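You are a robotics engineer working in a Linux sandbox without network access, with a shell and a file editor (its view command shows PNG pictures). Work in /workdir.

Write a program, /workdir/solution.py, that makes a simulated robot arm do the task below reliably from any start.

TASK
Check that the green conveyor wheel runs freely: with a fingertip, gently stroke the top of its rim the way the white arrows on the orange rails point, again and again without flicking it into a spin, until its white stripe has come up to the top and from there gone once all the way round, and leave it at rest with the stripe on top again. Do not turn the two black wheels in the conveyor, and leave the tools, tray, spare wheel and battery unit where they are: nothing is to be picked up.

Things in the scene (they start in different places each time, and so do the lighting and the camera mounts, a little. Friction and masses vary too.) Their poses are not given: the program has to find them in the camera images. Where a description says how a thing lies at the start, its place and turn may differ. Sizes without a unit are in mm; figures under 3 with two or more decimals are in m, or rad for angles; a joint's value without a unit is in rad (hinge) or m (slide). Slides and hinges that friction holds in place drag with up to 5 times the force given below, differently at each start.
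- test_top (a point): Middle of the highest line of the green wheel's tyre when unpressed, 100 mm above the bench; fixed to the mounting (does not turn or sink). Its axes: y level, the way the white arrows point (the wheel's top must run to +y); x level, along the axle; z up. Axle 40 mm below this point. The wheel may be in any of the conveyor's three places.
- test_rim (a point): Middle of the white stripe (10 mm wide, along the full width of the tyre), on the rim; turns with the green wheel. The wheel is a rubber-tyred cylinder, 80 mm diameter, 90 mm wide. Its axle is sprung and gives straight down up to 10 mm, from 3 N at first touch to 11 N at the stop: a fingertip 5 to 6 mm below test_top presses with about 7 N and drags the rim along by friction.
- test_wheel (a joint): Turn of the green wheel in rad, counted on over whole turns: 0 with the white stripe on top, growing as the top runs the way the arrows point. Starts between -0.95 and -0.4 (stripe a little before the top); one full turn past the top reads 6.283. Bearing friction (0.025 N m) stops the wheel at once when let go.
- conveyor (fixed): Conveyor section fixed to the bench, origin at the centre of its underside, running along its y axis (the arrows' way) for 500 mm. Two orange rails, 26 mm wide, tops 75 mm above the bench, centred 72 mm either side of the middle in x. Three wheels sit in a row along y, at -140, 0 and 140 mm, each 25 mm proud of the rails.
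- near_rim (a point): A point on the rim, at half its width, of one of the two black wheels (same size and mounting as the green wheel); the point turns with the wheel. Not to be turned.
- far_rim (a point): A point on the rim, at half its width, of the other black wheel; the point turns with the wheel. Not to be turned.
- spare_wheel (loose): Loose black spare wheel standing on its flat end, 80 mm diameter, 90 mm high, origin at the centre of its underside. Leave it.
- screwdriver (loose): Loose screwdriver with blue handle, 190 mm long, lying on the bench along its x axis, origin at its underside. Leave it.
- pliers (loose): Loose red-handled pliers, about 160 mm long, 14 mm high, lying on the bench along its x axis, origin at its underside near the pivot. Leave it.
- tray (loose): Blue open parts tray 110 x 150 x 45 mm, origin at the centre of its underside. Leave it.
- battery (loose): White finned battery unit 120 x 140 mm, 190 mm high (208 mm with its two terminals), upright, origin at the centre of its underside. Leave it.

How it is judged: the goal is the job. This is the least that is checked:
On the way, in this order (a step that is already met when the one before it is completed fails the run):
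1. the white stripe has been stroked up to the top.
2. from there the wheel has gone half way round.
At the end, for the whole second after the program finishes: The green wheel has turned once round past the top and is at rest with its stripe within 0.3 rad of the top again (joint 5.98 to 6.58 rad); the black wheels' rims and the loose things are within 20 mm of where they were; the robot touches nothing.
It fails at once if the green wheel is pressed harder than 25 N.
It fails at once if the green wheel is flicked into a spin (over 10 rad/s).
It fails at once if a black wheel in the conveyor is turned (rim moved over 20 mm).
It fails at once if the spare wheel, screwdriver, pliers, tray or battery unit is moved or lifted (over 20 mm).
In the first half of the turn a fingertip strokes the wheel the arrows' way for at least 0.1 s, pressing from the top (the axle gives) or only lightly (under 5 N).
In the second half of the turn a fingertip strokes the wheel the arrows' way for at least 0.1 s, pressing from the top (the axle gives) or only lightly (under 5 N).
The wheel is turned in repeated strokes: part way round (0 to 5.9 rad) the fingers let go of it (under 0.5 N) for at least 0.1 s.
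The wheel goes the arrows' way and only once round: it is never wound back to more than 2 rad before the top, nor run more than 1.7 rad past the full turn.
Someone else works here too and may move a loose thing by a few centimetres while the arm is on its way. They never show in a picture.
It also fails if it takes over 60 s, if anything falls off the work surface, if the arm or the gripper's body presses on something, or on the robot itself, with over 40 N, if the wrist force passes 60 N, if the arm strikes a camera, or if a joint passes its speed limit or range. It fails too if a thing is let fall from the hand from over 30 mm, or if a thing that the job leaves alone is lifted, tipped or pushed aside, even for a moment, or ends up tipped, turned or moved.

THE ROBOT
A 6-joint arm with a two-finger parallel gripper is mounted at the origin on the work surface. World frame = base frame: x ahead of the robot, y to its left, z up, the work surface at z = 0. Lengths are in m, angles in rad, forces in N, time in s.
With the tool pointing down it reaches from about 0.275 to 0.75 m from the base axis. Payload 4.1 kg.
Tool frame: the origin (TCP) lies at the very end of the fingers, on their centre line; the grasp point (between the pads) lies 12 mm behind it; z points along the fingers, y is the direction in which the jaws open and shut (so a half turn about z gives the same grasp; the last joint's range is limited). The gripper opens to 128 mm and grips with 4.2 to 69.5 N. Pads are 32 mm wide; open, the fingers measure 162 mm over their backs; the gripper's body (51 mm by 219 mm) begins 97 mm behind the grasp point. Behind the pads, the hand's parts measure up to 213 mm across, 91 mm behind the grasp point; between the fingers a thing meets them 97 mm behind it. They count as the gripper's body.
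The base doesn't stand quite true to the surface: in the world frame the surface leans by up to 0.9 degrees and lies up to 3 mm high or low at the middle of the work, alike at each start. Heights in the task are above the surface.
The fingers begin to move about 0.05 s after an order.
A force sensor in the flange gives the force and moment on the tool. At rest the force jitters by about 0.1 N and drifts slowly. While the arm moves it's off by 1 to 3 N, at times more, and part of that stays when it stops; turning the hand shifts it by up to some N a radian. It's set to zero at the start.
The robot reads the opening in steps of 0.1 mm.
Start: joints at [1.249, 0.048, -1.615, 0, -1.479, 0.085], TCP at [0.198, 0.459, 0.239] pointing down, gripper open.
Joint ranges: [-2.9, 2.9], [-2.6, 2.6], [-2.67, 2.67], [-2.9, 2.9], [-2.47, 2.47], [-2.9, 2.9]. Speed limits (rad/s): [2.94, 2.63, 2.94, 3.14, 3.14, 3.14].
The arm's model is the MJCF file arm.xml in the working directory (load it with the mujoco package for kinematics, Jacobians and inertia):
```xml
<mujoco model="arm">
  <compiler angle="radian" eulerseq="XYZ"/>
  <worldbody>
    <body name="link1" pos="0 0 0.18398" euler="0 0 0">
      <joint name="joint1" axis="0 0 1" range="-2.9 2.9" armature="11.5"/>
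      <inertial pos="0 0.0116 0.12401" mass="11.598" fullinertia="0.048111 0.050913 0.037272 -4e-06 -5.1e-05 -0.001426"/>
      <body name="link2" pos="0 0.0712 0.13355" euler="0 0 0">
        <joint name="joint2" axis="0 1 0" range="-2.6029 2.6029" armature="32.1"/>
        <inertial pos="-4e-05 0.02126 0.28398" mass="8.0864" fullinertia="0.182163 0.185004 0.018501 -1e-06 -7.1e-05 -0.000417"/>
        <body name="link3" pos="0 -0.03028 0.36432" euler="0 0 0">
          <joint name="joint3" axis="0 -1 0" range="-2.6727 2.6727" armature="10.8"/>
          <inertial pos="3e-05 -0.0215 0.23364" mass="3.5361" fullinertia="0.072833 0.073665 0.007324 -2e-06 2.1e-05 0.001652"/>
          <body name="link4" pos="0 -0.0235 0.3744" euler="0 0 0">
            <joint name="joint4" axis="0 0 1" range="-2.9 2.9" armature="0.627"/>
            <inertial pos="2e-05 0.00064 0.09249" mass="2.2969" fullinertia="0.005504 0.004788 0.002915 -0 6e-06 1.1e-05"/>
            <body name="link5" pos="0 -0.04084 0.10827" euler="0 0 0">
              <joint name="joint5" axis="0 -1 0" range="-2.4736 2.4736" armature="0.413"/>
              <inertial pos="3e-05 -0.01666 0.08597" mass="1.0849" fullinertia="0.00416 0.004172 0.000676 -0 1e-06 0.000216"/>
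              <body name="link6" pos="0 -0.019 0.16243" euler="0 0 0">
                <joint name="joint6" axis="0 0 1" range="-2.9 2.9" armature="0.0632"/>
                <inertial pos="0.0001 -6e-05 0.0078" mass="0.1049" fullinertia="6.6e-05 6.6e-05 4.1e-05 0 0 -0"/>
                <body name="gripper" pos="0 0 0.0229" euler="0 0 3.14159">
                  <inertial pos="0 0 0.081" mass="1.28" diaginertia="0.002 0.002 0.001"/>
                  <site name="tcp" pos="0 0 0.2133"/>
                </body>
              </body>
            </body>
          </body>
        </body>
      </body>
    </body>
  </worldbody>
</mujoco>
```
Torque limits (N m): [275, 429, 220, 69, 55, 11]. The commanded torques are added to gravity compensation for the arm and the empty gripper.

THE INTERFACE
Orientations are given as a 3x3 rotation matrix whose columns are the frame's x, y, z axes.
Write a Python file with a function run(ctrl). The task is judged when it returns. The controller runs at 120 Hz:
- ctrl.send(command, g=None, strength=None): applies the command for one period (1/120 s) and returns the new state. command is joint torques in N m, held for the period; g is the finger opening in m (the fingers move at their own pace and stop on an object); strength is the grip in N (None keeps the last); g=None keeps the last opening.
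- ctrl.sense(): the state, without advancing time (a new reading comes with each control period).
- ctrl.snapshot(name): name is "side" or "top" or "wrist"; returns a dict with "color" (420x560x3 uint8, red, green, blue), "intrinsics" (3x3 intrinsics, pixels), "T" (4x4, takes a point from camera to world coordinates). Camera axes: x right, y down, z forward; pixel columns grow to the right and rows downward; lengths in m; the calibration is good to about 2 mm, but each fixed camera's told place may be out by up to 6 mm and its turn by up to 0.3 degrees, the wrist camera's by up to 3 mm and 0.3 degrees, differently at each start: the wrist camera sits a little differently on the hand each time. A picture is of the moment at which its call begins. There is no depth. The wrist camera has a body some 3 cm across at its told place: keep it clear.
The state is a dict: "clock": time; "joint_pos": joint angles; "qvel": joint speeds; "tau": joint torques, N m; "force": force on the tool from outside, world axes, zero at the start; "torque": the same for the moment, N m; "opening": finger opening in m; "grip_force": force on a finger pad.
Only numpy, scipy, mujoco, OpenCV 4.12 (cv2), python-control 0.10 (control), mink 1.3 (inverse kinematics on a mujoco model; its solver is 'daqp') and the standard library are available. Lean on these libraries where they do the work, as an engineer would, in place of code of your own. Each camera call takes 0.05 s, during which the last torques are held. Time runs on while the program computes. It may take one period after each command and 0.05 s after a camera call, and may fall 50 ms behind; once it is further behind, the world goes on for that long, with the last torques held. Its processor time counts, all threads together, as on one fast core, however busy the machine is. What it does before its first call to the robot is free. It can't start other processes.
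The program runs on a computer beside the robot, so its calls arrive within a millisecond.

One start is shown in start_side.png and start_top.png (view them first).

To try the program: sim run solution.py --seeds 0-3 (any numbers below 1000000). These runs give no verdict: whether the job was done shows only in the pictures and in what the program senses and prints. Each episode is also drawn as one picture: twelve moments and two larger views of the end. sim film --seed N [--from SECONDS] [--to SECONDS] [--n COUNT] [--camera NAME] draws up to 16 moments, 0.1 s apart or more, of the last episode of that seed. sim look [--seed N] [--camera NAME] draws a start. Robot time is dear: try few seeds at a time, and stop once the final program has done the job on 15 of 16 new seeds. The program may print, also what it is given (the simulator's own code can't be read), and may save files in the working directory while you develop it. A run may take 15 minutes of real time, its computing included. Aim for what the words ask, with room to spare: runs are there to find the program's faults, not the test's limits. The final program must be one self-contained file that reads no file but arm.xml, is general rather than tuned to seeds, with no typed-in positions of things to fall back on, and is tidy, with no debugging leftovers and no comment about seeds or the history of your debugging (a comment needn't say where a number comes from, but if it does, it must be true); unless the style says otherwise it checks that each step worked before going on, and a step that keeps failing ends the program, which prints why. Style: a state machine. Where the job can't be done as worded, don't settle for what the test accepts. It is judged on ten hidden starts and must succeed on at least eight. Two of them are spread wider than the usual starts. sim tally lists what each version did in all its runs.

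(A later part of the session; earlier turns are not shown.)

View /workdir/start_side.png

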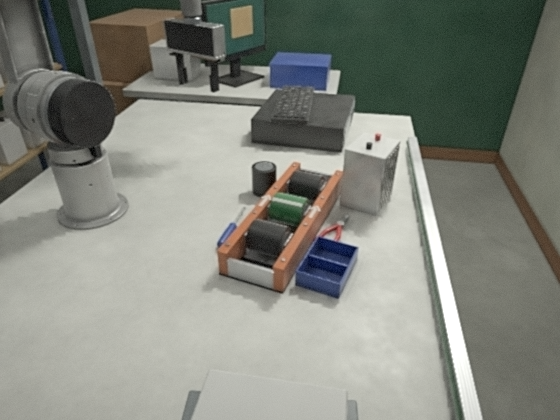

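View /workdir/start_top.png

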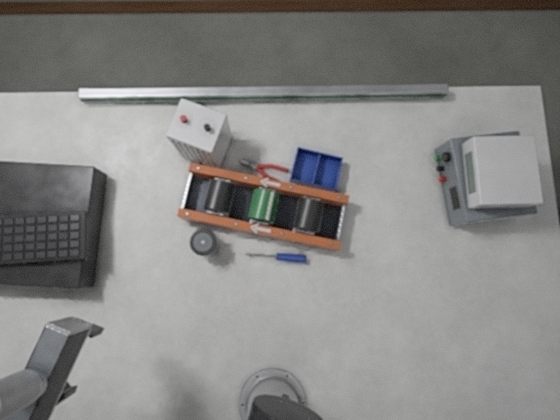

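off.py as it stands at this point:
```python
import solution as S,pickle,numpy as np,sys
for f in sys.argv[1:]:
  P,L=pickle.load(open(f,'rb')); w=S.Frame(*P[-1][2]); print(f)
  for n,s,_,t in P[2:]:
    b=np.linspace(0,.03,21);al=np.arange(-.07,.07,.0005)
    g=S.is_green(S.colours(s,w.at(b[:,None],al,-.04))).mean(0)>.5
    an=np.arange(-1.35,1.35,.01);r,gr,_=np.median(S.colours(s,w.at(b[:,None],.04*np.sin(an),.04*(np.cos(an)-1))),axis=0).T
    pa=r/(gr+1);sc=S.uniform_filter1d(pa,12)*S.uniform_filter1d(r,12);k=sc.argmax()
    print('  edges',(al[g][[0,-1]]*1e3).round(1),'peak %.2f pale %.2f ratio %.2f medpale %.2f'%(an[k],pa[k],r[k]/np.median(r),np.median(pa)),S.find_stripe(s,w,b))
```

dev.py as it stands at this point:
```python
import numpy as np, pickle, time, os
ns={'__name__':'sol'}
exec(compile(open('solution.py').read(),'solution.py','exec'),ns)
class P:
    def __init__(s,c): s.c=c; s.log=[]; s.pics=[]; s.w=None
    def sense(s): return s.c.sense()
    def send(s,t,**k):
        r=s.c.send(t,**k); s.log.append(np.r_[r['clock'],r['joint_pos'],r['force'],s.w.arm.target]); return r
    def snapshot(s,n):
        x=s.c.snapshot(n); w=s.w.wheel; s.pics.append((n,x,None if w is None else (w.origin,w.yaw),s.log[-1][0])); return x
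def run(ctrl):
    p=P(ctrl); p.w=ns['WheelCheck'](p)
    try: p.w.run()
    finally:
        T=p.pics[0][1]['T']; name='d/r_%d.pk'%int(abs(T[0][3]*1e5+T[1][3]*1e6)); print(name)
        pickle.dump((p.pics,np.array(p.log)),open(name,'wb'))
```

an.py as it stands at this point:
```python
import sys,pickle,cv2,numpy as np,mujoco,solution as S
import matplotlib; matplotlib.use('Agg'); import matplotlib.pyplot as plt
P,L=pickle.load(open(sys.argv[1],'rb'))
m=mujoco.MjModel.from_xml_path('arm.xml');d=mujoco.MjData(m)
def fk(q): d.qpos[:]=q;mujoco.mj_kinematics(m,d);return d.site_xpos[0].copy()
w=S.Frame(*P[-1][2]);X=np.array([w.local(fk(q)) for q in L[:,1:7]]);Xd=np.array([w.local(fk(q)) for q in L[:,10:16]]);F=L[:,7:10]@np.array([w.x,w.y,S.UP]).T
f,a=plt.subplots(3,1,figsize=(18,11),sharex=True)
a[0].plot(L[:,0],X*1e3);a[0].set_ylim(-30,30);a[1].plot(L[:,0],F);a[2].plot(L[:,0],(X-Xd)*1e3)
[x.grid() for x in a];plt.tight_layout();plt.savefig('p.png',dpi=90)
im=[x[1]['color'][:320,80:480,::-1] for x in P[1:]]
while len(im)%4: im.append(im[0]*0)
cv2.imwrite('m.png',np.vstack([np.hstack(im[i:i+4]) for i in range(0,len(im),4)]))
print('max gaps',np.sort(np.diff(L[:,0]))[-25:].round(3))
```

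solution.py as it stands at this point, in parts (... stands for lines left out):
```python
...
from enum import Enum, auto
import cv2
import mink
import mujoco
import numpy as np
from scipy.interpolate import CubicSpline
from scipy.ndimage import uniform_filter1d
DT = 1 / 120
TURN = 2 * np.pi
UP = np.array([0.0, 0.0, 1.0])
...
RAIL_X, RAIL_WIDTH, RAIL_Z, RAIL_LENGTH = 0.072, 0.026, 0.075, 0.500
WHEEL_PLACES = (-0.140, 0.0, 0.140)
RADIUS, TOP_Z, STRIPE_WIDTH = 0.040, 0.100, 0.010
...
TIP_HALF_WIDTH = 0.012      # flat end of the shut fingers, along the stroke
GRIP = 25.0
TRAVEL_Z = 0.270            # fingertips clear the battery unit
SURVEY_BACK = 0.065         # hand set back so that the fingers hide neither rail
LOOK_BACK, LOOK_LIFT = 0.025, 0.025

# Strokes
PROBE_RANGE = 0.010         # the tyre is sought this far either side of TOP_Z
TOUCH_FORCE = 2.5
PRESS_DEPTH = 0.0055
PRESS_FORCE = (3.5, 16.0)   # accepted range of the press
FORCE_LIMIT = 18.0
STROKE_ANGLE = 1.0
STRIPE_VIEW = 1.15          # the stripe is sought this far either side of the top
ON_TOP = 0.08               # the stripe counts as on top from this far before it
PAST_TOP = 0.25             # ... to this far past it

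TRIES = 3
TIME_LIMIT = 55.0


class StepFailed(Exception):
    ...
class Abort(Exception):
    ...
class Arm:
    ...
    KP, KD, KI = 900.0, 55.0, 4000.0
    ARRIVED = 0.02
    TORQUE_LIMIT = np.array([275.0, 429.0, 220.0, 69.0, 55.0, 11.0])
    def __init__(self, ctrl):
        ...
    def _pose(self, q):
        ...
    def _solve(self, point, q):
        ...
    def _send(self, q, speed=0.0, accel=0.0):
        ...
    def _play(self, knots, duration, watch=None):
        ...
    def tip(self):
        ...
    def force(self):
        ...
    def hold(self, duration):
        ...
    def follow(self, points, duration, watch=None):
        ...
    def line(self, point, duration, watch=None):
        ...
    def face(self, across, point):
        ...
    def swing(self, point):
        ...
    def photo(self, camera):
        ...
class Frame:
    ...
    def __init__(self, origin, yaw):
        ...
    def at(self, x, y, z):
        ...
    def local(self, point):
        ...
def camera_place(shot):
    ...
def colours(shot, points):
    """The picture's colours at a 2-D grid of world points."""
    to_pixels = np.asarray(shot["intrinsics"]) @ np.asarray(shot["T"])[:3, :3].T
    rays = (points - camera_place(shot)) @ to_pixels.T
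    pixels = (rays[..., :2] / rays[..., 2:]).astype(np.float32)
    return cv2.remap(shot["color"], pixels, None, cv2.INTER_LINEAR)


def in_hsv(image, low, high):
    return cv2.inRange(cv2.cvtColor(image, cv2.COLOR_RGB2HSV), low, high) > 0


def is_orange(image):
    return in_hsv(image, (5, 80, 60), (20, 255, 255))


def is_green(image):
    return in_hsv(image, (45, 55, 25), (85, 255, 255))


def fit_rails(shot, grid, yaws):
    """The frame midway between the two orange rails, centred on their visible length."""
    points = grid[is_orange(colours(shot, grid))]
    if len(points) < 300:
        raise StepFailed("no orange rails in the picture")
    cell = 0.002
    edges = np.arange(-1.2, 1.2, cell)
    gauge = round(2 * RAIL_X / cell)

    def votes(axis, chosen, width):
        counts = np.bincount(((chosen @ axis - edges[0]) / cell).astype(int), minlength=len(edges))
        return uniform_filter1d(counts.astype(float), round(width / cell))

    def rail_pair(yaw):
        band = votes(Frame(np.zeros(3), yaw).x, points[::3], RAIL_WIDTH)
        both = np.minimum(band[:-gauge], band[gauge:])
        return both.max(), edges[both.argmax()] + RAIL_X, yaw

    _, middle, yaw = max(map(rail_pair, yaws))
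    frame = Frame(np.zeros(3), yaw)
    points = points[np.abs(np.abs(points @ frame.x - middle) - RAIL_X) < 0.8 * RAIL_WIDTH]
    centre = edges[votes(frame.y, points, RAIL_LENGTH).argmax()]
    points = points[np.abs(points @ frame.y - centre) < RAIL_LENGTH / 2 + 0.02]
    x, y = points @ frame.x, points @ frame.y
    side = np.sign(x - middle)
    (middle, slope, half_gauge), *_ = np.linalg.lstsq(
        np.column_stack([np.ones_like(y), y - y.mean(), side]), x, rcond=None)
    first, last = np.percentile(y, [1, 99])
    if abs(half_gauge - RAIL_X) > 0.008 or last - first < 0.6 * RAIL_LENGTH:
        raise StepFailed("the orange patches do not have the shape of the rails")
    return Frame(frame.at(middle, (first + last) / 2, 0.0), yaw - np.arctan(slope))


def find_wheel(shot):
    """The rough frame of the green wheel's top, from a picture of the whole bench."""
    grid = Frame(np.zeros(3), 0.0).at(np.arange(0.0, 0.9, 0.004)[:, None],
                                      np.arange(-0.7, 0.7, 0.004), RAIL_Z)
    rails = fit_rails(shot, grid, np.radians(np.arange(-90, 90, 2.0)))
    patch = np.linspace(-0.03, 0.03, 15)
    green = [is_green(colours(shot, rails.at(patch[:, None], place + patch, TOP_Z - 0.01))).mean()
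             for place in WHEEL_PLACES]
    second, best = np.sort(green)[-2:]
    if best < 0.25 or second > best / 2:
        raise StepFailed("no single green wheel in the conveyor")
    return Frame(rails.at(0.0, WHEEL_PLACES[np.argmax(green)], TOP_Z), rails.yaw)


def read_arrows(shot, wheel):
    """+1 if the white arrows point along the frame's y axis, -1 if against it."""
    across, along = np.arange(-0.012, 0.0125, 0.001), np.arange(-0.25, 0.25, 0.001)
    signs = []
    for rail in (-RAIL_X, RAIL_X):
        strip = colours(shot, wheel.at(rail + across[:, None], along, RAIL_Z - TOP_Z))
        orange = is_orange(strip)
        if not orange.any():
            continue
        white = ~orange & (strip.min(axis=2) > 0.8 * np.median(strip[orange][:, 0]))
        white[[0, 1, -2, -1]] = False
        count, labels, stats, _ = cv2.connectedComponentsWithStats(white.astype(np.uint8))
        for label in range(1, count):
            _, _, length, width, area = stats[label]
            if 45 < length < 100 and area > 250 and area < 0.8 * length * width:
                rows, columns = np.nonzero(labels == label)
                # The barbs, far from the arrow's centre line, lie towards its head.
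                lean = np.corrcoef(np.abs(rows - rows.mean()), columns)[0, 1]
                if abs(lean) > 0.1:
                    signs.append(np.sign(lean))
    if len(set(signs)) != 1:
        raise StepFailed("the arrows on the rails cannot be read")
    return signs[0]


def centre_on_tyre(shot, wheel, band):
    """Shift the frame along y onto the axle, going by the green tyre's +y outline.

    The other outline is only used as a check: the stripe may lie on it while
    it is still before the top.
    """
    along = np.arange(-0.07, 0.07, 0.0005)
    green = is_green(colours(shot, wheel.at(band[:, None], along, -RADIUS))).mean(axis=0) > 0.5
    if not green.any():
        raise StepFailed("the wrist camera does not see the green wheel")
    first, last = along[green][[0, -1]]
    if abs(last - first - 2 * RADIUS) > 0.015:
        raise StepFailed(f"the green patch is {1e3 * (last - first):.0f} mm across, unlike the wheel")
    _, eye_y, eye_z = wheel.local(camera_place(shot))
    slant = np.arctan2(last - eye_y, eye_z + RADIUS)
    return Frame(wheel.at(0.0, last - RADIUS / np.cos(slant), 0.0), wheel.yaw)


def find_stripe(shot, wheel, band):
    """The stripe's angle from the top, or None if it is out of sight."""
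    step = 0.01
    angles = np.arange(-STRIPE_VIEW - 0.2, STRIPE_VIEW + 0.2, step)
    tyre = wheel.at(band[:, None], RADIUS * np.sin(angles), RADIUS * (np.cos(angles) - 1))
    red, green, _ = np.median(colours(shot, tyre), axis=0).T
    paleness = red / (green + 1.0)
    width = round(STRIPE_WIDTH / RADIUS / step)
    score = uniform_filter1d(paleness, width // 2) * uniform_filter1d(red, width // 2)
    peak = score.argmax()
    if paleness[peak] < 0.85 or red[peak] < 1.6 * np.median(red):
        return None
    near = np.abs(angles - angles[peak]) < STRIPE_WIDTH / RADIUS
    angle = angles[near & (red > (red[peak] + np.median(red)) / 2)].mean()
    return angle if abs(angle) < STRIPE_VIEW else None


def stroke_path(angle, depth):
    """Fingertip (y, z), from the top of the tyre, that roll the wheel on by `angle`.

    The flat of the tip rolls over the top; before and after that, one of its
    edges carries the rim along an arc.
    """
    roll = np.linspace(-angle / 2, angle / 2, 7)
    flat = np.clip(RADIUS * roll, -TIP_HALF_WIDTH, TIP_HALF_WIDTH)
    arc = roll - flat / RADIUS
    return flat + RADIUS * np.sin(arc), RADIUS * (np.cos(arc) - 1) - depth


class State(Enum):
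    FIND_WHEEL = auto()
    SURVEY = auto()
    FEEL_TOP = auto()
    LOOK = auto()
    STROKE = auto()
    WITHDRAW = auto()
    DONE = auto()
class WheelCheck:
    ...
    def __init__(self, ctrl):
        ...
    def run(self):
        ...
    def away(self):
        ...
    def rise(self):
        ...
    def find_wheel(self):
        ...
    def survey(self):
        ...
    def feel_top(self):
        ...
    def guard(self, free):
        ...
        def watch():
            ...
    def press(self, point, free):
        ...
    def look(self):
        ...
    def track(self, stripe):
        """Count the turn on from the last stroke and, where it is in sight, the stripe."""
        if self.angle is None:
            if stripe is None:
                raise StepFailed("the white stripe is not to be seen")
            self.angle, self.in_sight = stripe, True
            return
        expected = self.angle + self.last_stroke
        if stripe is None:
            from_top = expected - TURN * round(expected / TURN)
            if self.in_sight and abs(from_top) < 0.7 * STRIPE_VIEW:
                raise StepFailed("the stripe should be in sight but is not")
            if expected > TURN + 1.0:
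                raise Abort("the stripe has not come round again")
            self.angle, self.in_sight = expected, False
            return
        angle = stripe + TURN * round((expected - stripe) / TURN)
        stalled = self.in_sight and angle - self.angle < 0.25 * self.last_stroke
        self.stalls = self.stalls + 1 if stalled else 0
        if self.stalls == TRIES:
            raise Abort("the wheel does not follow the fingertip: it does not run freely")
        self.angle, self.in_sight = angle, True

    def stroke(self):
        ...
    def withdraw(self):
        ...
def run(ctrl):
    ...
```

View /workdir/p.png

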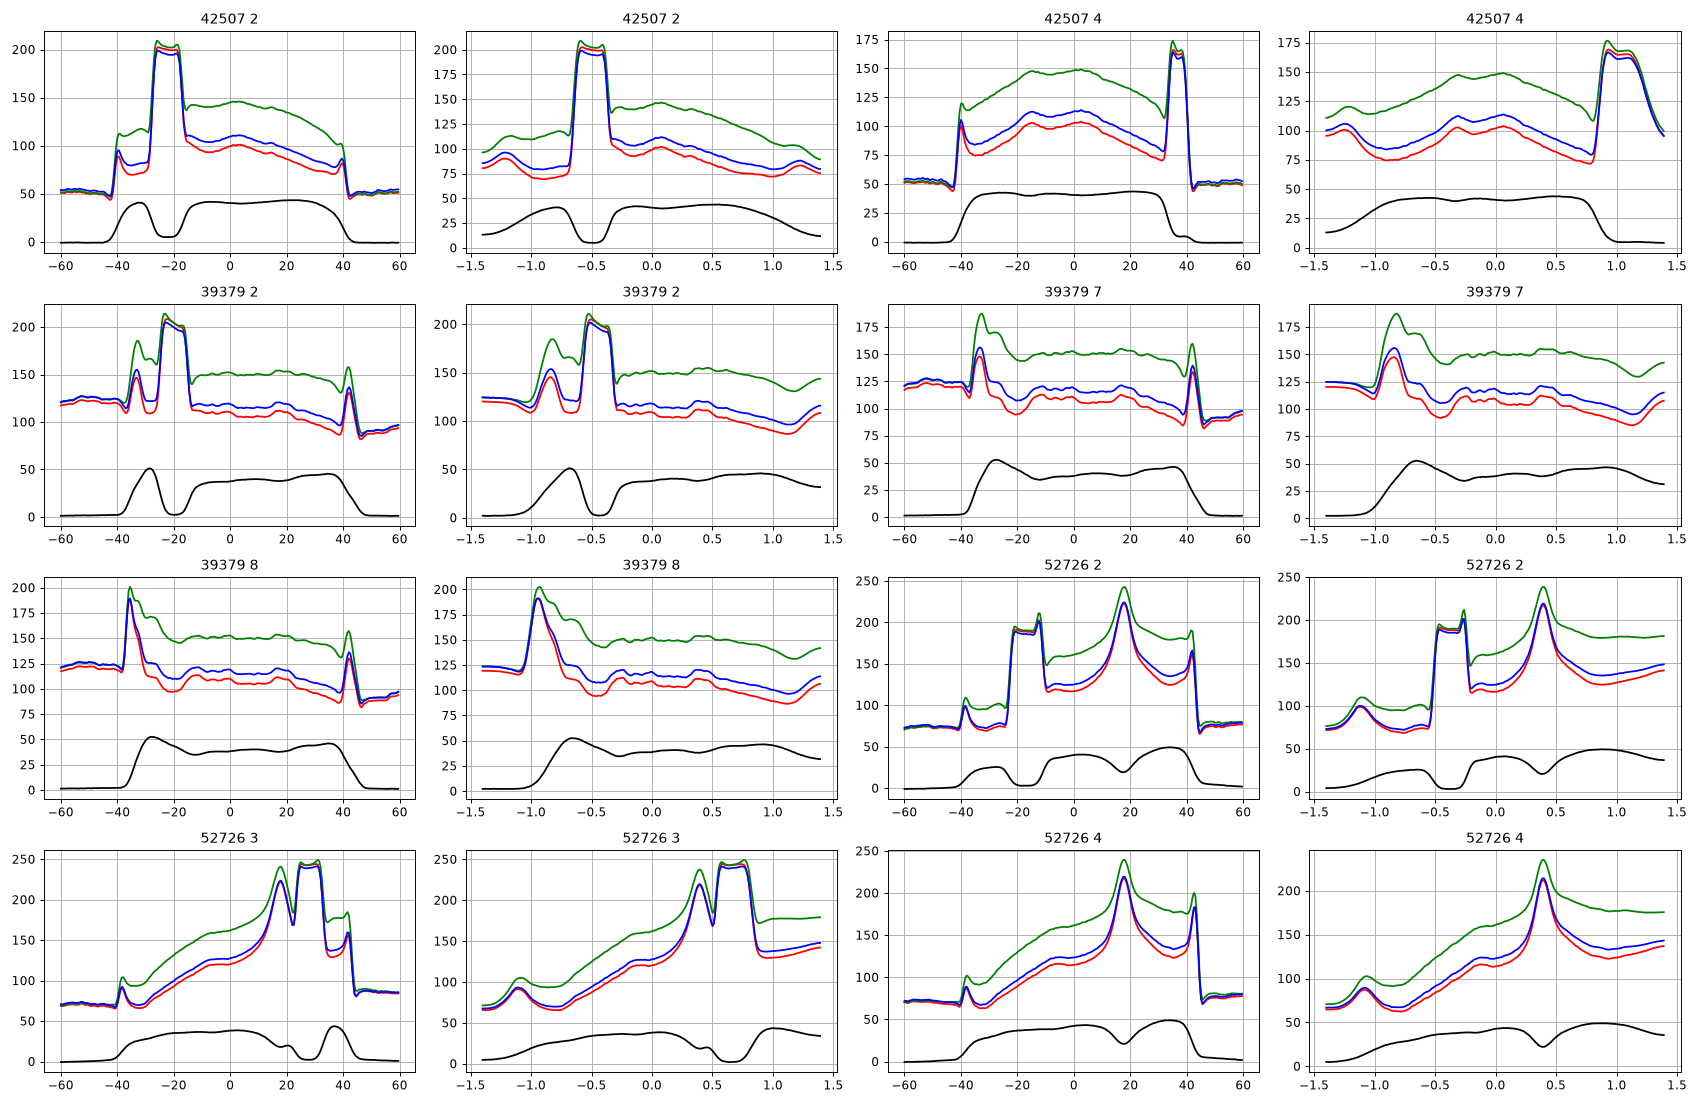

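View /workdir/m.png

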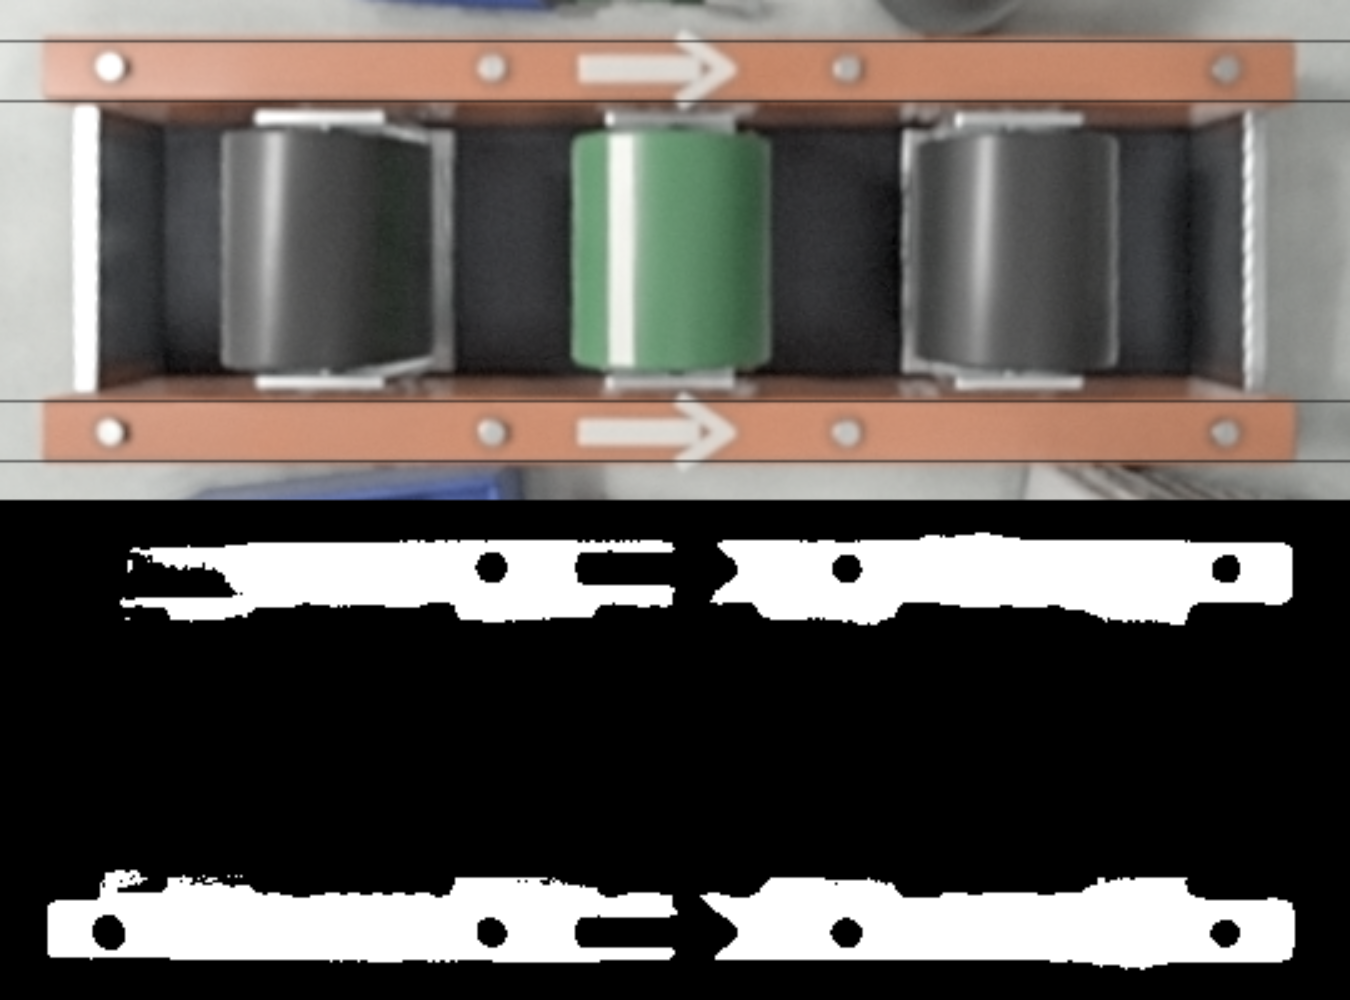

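```bash
cd /workdir; cat > ed.py <<'E'
s=open('solution.py').read()
def rep(a,b):
    global s
    assert s.count(a)==1,a
    s=s.replace(a,b)
def between(a,b,new):
    global s
    i=s.index(a); j=s.index(b,i); s=s[:i]+new+s[j:]
rep("STROKE_ANGLE = 1.0","STROKE_ANGLE = 0.9")
rep("STRIPE_VIEW = 1.15 ","STRIPE_VIEW = 1.1  ")
rep("ON_TOP = 0.08 ","SURPLUS = 0.6               # most that the wheel can be ahead of the reckoning\nON_TOP = 0.08 ")
between("def in_hsv","def fit_rails",'''# Colours are told by channel differences, which white glare hardly changes.
def redness(image):
    return image[..., 0].astype(float) - image[..., 2]


def greenness(image):
    return image[..., 1] - (image[..., 0].astype(float) + image[..., 2]) / 2


def is_orange(image):
    hue = cv2.cvtColor(image, cv2.COLOR_RGB2HSV)[..., 0]
    return (redness(image) > 40) & (hue >= 5) & (hue <= 20)


''')
between("    green = [is_green","    second, best",'''    green = [greenness(colours(shot, rails.at(patch[:, None], place + patch, TOP_Z - 0.01))).mean()
             for place in WHEEL_PLACES]
''')
rep("if best < 0.25 or","if best < 12 or")
between("    across, along = np.arange(-0.012","    if len(set(signs))",'''    across, along = np.arange(-0.010, 0.0105, 0.001), np.arange(-0.25, 0.25, 0.001)
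    signs = []
    for rail in (-RAIL_X, RAIL_X):
        strip = colours(shot, wheel.at(rail + across[:, None], along, RAIL_Z - TOP_Z))
        orange = is_orange(strip)
        if not orange.any():
            continue
        white = redness(strip) < 0.5 * np.median(redness(strip)[orange])
        count, labels, stats, _ = cv2.connectedComponentsWithStats(white.astype(np.uint8))
        for label in range(1, count):
            start, _, length, _, area = stats[label]
            on_rail = start > 0 and start + length < len(along)
            if on_rail and 40 < length < 100 and area > 250:
                rows, columns = np.nonzero(labels == label)
                # The barbs, far from the arrow's centre line, lie towards its head.
                lean = np.corrcoef(np.abs(rows - rows.mean()), columns)[0, 1]
                if abs(lean) > 0.08:
                    signs.append(np.sign(lean))
''')
between("    green = is_green(colours(shot, wheel.at(band","    _, eye_y",'''    green = greenness(colours(shot, wheel.at(band[:, None], along, -RADIUS))).mean(axis=0)
    level = np.median(green[np.abs(along) < 0.8 * RADIUS])
    if level < 12:
        raise StepFailed("the wrist camera does not see the green wheel")
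    first, last = along[green > 0.35 * level][[0, -1]]
    if not 1.5 * RADIUS < last - first < 2.25 * RADIUS:
        raise StepFailed(f"the green patch is {1e3 * (last - first):.0f} mm across, unlike the wheel")
''')
between("def find_stripe","def stroke_path",'''def find_stripe(shot, wheel, band):
    """The stripe's angle from the top, or None if it is out of sight.

    Unlike a highlight on the tyre, the stripe has no green in it and has two
    sharp edges a known distance apart.
    """
    def tyre(angles):
        points = wheel.at(band[:, None], RADIUS * np.sin(angles), RADIUS * (np.cos(angles) - 1))
        return colours(shot, points).mean(axis=0)

    def rise(angles):
        return tyre(angles + 0.05)[:, 0] - tyre(angles - 0.05)[:, 0]

    half = STRIPE_WIDTH / RADIUS / 2
    angles = np.arange(-STRIPE_VIEW, STRIPE_VIEW, 0.01)
    green = uniform_filter1d(greenness(tyre(angles)), 11)
    edges = (rise(angles - half) - rise(angles + half)) / 2
    edges[green > 0.35 * np.median(green)] = 0.0
    best = edges.argmax()
    return angles[best] if edges[best] > 25 else None


''')
between("        expected = self.angle + self.last_stroke","        stalled =",'''        expected = self.angle + self.last_stroke
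        if stripe is not None and not self.in_sight and TURN + stripe > expected + SURPLUS:
            stripe = None       # too early to be the stripe coming round again
        if stripe is None:
            from_top = expected - TURN * round(expected / TURN)
            if self.in_sight and abs(from_top) < 0.7 * STRIPE_VIEW:
                raise StepFailed("the stripe should be in sight but is not")
            if expected > TURN + 1.0:
                raise Abort("the stripe has not come round again")
            self.angle, self.in_sight = expected, False
            return
        angle = stripe + TURN * round((expected - stripe) / TURN)
''')
open('solution.py','w').write(s)
E
python3 ed.py; cat > off.py <<'E'
import pickle,numpy as np,sys,time
src=open('solution.py').read().replace("    return angles[best] if","    D.append('edge %.0f@%.2f g %.2f'%(edges[best],angles[best],green[best]/np.median(green)))\n    return angles[best] if").replace("                if abs(lean)","                D.append((length,area,round(lean,2)))\n                if abs(lean)").replace("    _, eye_y","    D.append('w %.1f lev %.0f'%((last-first)*1e3,level))\n    _, eye_y")
import types;S=types.ModuleType('S');S.D=D=[];exec(src,S.__dict__)
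for f in sys.argv[1:]:
  P,L=pickle.load(open(f,'rb')); t=time.process_time(); w=S.find_wheel(P[0][1]); t1=time.process_time(); s=P[1][1]
  grid = w.at(np.arange(-0.12, 0.12, 0.002)[:, None], np.arange(-0.4, 0.4, 0.003),-.025)
  r=S.fit_rails(s,grid,w.yaw+np.radians(np.arange(-3,3.5)));w=S.Frame(r.at(0,r.local(w.origin)[1],.1),r.yaw)
  a=S.read_arrows(s,w); w=S.centre_on_tyre(s,w,np.linspace(-.03,.03,31)); print(f,a,w.origin.round(4),'%.3f %.3f'%(t1-t,time.process_time()-t1),str(D).replace('np.int32','').replace('np.float64',''));D.clear()
  w.origin[2]=P[-1][2][0][2];o=w
  for i,(n,s,_,t) in enumerate(P[2:]):
    if abs(s['T'][2][3]-.32)>.03: continue
    b=np.linspace(0,.03,21)
    if i<2: w=S.centre_on_tyre(s,w,b);D.append('dy %.1f'%(o.local(w.origin)[1]*1e3))
    x=S.find_stripe(s,w,b);print('    ',None if x is None else round(x,2),D);D.clear()
E
python3 off.py d/r_*; for s in $(seq 13 42); do sim look --seed $s --camera top >/dev/null; done; python3 -c "
import solution as S,pickle,cv2,numpy as np
p,L=pickle.load(open('d/ex1.pk','rb'));o=[]
for i in range(1,43):
    s=dict(p['top']);im=cv2.imread(f'pics/look_{i}.png');s['color']=im[...,::-1].copy()
    try:
        v=S.find_wheel(s)
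        q=(v.at(0,np.array([0,.08]),0)-s['T'][:3,3])@s['T'][:3,:3]@s['intrinsics'].T;q=(q[:,:2]/q[:,2:]).astype(int)
        cv2.arrowedLine(im,tuple(q[0]),tuple(q[1]),(0,255,255),1);cv2.circle(im,tuple(q[0]),2,(0,0,255),-1)
    except Exception as e: print(i,e)
    cv2.putText(im,str(i),(125,110),0,.6,(0,0,0),2);o.append(im[90:340,120:420])
cv2.imwrite('m.png',np.vstack([np.hstack(o[i:i+6]) for i in range(0,42,6)]))"
```

View /workdir/m.png

```text
d/r_39379.pk 1.0 [0.4879 0.0008 0.1   ] 0.010 0.007 [((61), (742), (0.31)), ((62), (786), (0.28)), 'w 79.5 lev 40']
     -0.55 ['w 80.0 lev 38', 'dy -0.1', 'edge 88@-0.55 g 0.07']
     -0.11 ['w 80.5 lev 38', 'dy 0.4', 'edge 101@-0.11 g 0.06']
     0.89 ['edge 60@0.89 g 0.09']
     None ['edge 0@-1.10 g 0.76']
     None ['edge 0@-1.10 g 0.77']
     None ['edge 0@-1.10 g 0.75']
     None ['edge 0@-1.10 g 0.59']
     -0.47 ['edge 97@-0.47 g 0.06']
     -0.11 ['edge 101@-0.11 g 0.06']
d/r_41872.pk 1.0 [ 0.4947 -0.0896  0.1   ] 0.007 0.005 [((62), (820), (0.28)), ((62), (796), (0.28)), 'w 69.0 lev 36']
d/r_42507.pk 1.0 [0.6162 0.24   0.1   ] 0.008 0.005 [((62), (834), (0.27)), ((62), (786), (0.27)), 'w 79.5 lev 36']
     -0.49 ['w 80.0 lev 41', 'dy 0.1', 'edge 110@-0.49 g 0.13']
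     0.02 ['w 80.0 lev 40', 'dy 0.1', 'edge 119@0.02 g 0.13']
     1.01 ['edge 46@1.01 g 0.15']
     None ['edge 0@-1.10 g 0.60']
     None ['edge 0@-1.10 g 0.59']
     None ['edge 0@-1.10 g 0.59']
     None ['edge 0@-1.10 g 0.49']
     -0.37 ['edge 121@-0.37 g 0.14']
     0.02 ['edge 119@0.02 g 0.13']
d/r_52726.pk 1.0 [ 0.6313 -0.1456  0.1   ] 0.007 0.005 [((62), (789), (0.29)), ((62), (796), (0.27)), 'w 82.5 lev 31']
     -0.47 ['w 81.5 lev 34', 'dy -0.1', 'edge 91@-0.47 g 0.10']
     0.6 ['w 81.5 lev 35', 'dy -0.6', 'edge 91@0.60 g 0.09']
     None ['edge 0@-1.10 g 0.62']
     None ['edge 0@-1.10 g 0.61']
d/r_60887.pk 1.0 [0.4514 0.1291 0.1   ] 0.006 0.006 [((61), (748), (0.31)), ((62), (748), (0.31)), 'w 81.0 lev 36']
```

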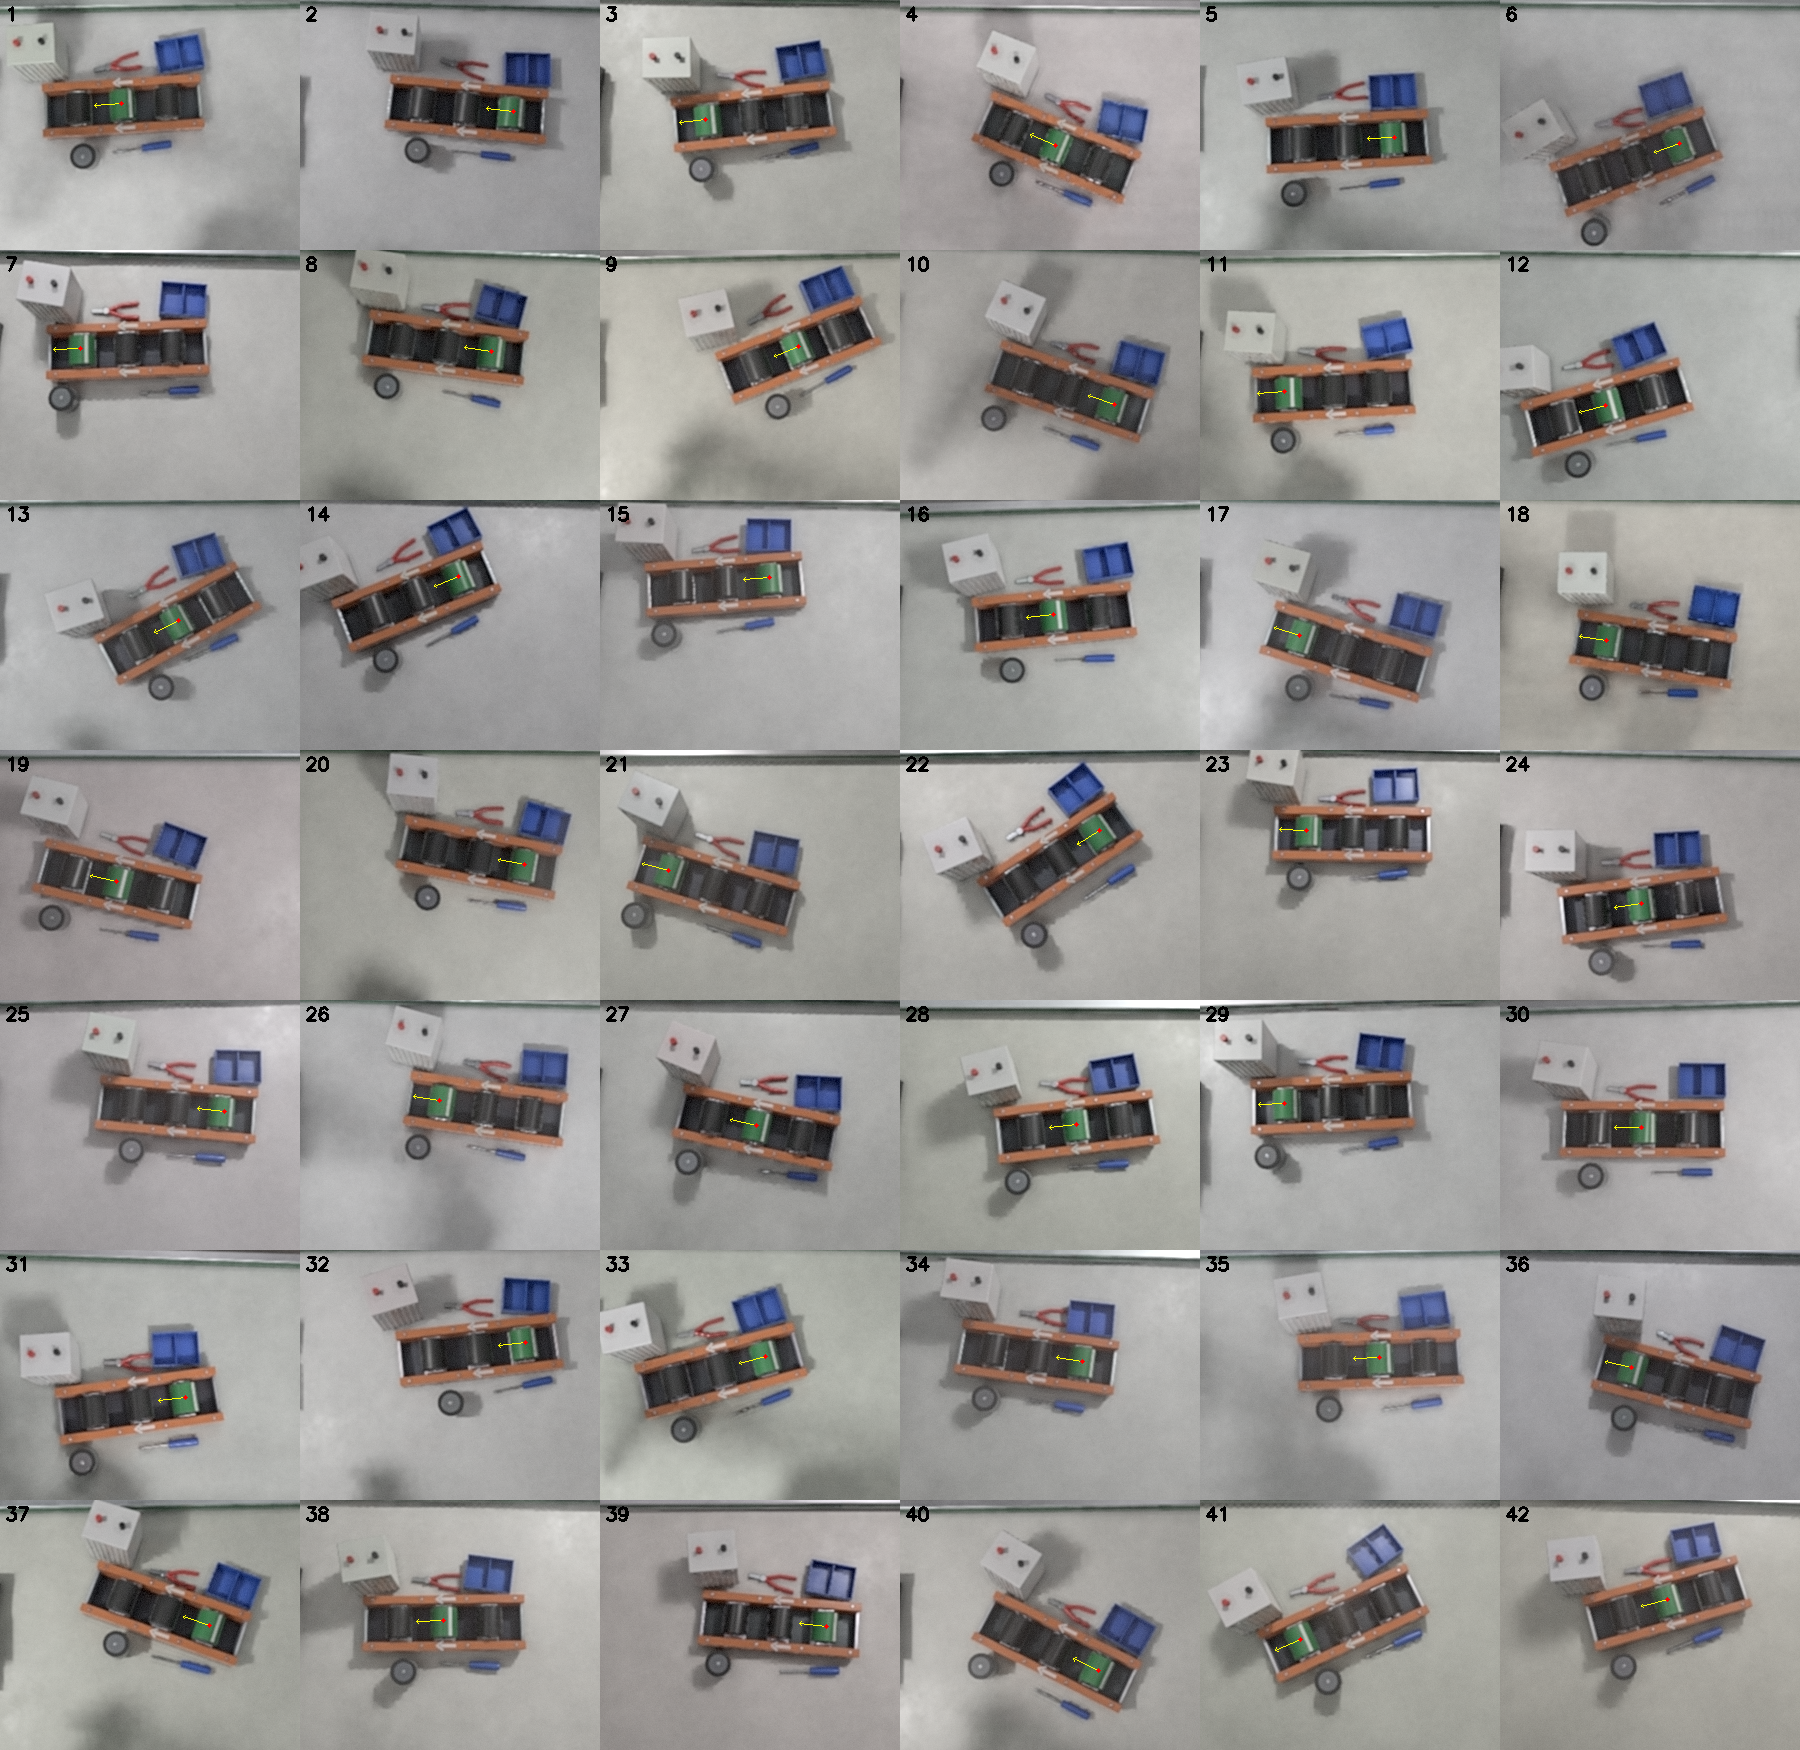

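```bash
cd /workdir; mkdir -p old; mv d/r_* old/; sim run dev.py --seeds 6,9,12,22,23,40; python3 off.py d/r_*; python3 an.py d/r_41872.pk
```

View /workdir/p.png

```text
seed 6: ran (39.6 s)
  peaks (forces smoothed over 0.04 s; joint_speed as a share of its limit): {'wrist_N': 8.76, 'joint_speed': 0.41}
  printed:
    Top of the tyre at [ 0.4948 -0.0896  0.1017], arrows heading 111.1 deg
    Wheel at -0.80 rad (seen)
    Wheel at 0.02 rad (seen)
    Wheel at 0.98 rad (seen)
    Wheel at 1.88 rad (reckoned)
    Wheel at 2.78 rad (reckoned)
    Wheel at 3.68 rad (reckoned)
    Wheel at 4.58 rad (reckoned)
    Wheel at 5.39 rad (seen)
    Wheel at 6.30 rad (seen)
    Done: the wheel went once round and rests with its stripe +0.02 rad from the top
    d/r_41872.pk
seed 9: ran (39.38 s)
  peaks (forces smoothed over 0.04 s; joint_speed as a share of its limit): {'wrist_N': 8.66, 'joint_speed': 0.41}
  printed:
    Top of the tyre at [ 0.6313 -0.1456  0.1026], arrows heading 110.5 deg
    Wheel at -0.46 rad (seen)
    Wheel at 0.00 rad (seen)
    Wheel at 0.92 rad (seen)
    Wheel at 1.82 rad (reckoned)
    Wheel at 2.72 rad (reckoned)
    Wheel at 3.62 rad (reckoned)
    Wheel at 4.52 rad (reckoned)
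    Wheel at 5.38 rad (seen)
    Wheel at 6.29 rad (seen)
    Done: the wheel went once round and rests with its stripe +0.01 rad from the top
    d/r_52726.pk
seed 12: ran (38.95 s)
  peaks (forces smoothed over 0.04 s; joint_speed as a share of its limit): {'wrist_N': 9.37, 'joint_speed': 0.33}
  printed:
    Top of the tyre at [0.4512 0.1296 0.1001], arrows heading 106.6 deg
    Wheel at -0.44 rad (seen)
    Wheel at 0.01 rad (seen)
    Wheel at 0.91 rad (seen)
    Wheel at 1.81 rad (reckoned)
    Wheel at 2.71 rad (reckoned)
    Wheel at 3.61 rad (reckoned)
    Wheel at 4.51 rad (reckoned)
    Wheel at 5.30 rad (seen)
    Wheel at 6.24 rad (seen)
    Done: the wheel went once round and rests with its stripe -0.04 rad from the top
    d/r_60887.pk
seed 22: ran (39.6 s)
  peaks (forces smoothed over 0.04 s; joint_speed as a share of its limit): {'wrist_N': 9.62, 'joint_speed': 0.41}
  printed:
    Top of the tyre at [ 0.6739 -0.1261  0.1025], arrows heading 123.2 deg
    Wheel at -0.83 rad (seen)
    Wheel at -0.02 rad (seen)
    Wheel at 0.91 rad (seen)
    Wheel at 1.81 rad (reckoned)
    Wheel at 2.71 rad (reckoned)
    Wheel at 3.61 rad (reckoned)
    Wheel at 4.51 rad (reckoned)
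    Wheel at 5.35 rad (seen)
    Wheel at 6.24 rad (seen)
    Done: the wheel went once round and rests with its stripe -0.04 rad from the top
    d/r_40396.pk
seed 23: ran (39.13 s)
  peaks (forces smoothed over 0.04 s; joint_speed as a share of its limit): {'wrist_N': 9.18, 'joint_speed': 0.35}
  printed:
    Top of the tyre at [0.6603 0.1428 0.101 ], arrows heading 90.6 deg
    Wheel at -0.68 rad (seen)
    Wheel at 0.03 rad (seen)
    Wheel at 0.94 rad (seen)
    Wheel at 1.84 rad (reckoned)
    Wheel at 2.74 rad (reckoned)
    Wheel at 3.64 rad (reckoned)
    Wheel at 4.54 rad (reckoned)
    Wheel at 5.34 rad (seen)
    Wheel at 6.23 rad (seen)
    Done: the wheel went once round and rests with its stripe -0.05 rad from the top
    d/r_58145.pk
seed 40: ran (39.52 s)
  peaks (forces smoothed over 0.04 s; joint_speed as a share of its limit): {'wrist_N': 8.09, 'joint_speed': 0.4}
  printed:
    Top of the tyre at [ 0.4152 -0.1118  0.102 ], arrows heading 63.1 deg
    Wheel at -0.79 rad (seen)
    Wheel at 0.00 rad (seen)
    Wheel at 0.92 rad (seen)
    Wheel at 1.82 rad (reckoned)
    Wheel at 2.72 rad (reckoned)
    Wheel at 3.62 rad (reckoned)
    Wheel at 4.52 rad (reckoned)
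    Wheel at 5.43 rad (seen)
    Wheel at 6.25 rad (seen)
    Done: the wheel went once round and rests with its stripe -0.03 rad from the top
    d/r_57361.pk
seed 6 drawn, picture: /workdir/pics/film_12_6.png
seed 9 drawn, picture: /workdir/pics/film_12_9.png
seed 12 drawn, picture: /workdir/pics/film_12_12.png
seed 22 drawn, picture: /workdir/pics/film_12_22.png
seed 23 drawn, picture: /workdir/pics/film_12_23.png
seed 40 drawn, picture: /workdir/pics/film_12_40.png
6 run
d/r_40396.pk 1.0 [ 0.6739 -0.1261  0.1   ] 0.010 0.007 [((62), (852), (0.28)), ((62), (796), (0.28)), 'w 71.0 lev 38']
     -0.83 ['w 70.0 lev 40', 'dy -0.5', 'edge 69@-0.83 g 0.12']
     -0.02 ['w 79.5 lev 40', 'dy -0.5', 'edge 105@-0.02 g 0.11']
     0.91 ['edge 63@0.91 g 0.13']
     None ['edge 0@-1.10 g 0.52']
     None ['edge 0@-1.10 g 0.51']
     None ['edge 0@-1.10 g 0.52']
     None ['edge 0@-1.10 g 0.52']
     -0.93 ['edge 55@-0.93 g 0.12']
     -0.04 ['edge 103@-0.04 g 0.11']
d/r_41872.pk 1.0 [ 0.4948 -0.0896  0.1   ] 0.007 0.005 [((62), (823), (0.3)), ((62), (789), (0.28)), 'w 69.0 lev 36']
     -0.8 ['w 79.5 lev 35', 'dy -0.5', 'edge 66@-0.80 g 0.02']
     0.02 ['w 79.5 lev 34', 'dy -0.5', 'edge 99@0.02 g -0.00']
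     0.98 ['edge 46@0.98 g 0.05']
     None ['edge 0@-1.10 g 0.53']
     None ['edge 0@-1.10 g 0.52']
     None ['edge 0@-1.10 g 0.53']
     None ['edge 0@-1.10 g 0.51']
     -0.89 ['edge 57@-0.89 g 0.02']
     0.02 ['edge 100@0.02 g -0.00']
d/r_52726.pk 1.0 [ 0.6313 -0.1456  0.1   ] 0.007 0.006 [((62), (793), (0.28)), ((62), (792), (0.27)), 'w 82.0 lev 31']
     -0.46 ['w 81.0 lev 35', 'dy -0.5', 'edge 90@-0.46 g 0.10']
     0.0 ['w 82.5 lev 30', 'dy 0.0', 'edge 86@0.00 g 0.09']
     0.92 ['edge 80@0.92 g 0.13']
     None ['edge 0@-1.10 g 0.61']
     None ['edge 0@-1.10 g 0.62']
     None ['edge 0@-1.10 g 0.62']
     None ['edge 0@-1.10 g 0.62']
     -0.9 ['edge 58@-0.90 g 0.09']
     0.01 ['edge 86@0.01 g 0.08']
d/r_57361.pk 1.0 [ 0.4152 -0.1118  0.1   ] 0.007 0.005 [((61), (831), (0.29)), ((61), (759), (0.31)), 'w 68.5 lev 36']
     -0.79 ['w 79.5 lev 40', 'dy -1.0', 'edge 70@-0.79 g 0.05']
     0.0 ['w 80.0 lev 39', 'dy -0.9', 'edge 111@0.00 g 0.04']
     0.92 ['edge 83@0.92 g 0.07']
     None ['edge 0@-1.10 g 0.48']
     None ['edge 0@-1.10 g 0.47']
     None ['edge 0@-1.10 g 0.49']
     None ['edge 0@-1.10 g 0.47']
     -0.85 ['edge 63@-0.85 g 0.06']
     -0.03 ['edge 113@-0.03 g 0.04']
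d/r_58145.pk 1.0 [0.6603 0.1428 0.1   ] 0.007 0.005 [((62), (805), (0.28)), ((63), (758), (0.31)), 'w 79.0 lev 40']
     -0.68 ['w 80.5 lev 42', 'dy 1.5', 'edge 108@-0.68 g -0.01']
     0.03 ['w 80.0 lev 42', 'dy 1.0', 'edge 104@0.03 g -0.02']
     0.94 ['edge 49@0.94 g 0.01']
     None ['edge 0@-1.10 g 0.68']
     None ['edge 0@-1.10 g 0.70']
     None ['edge 0@-1.10 g 0.69']
     None ['edge 0@-1.10 g 0.69']
     -0.94 ['edge 69@-0.94 g 0.02']
     -0.05 ['edge 107@-0.05 g -0.02']
d/r_60887.pk 1.0 [0.4512 0.1296 0.1   ] 0.007 0.005 [((62), (750), (0.31)), ((62), (747), (0.31)), 'w 81.0 lev 36']
     -0.44 ['w 81.5 lev 40', 'dy 0.0', 'edge 106@-0.44 g 0.00']
     0.01 ['w 81.5 lev 35', 'dy 0.0', 'edge 119@0.01 g 0.06']
     0.91 ['edge 59@0.91 g 0.07']
     None ['edge 0@-1.10 g 1.02']
     None ['edge 0@-1.10 g 1.02']
     None ['edge 0@-1.10 g 0.97']
     None ['edge 0@-1.10 g 1.01']
     -0.98 ['edge 70@-0.98 g 0.10']
     -0.04 ['edge 110@-0.04 g 0.05']
max gaps [0.008 0.008 0.008 0.008 0.008 0.008 0.008 0.008 0.008 0.008 0.008 0.008
 0.008 0.008 0.058 0.058 0.058 0.058 0.058 0.058 0.058 0.058 0.058 0.058
 0.058]
```

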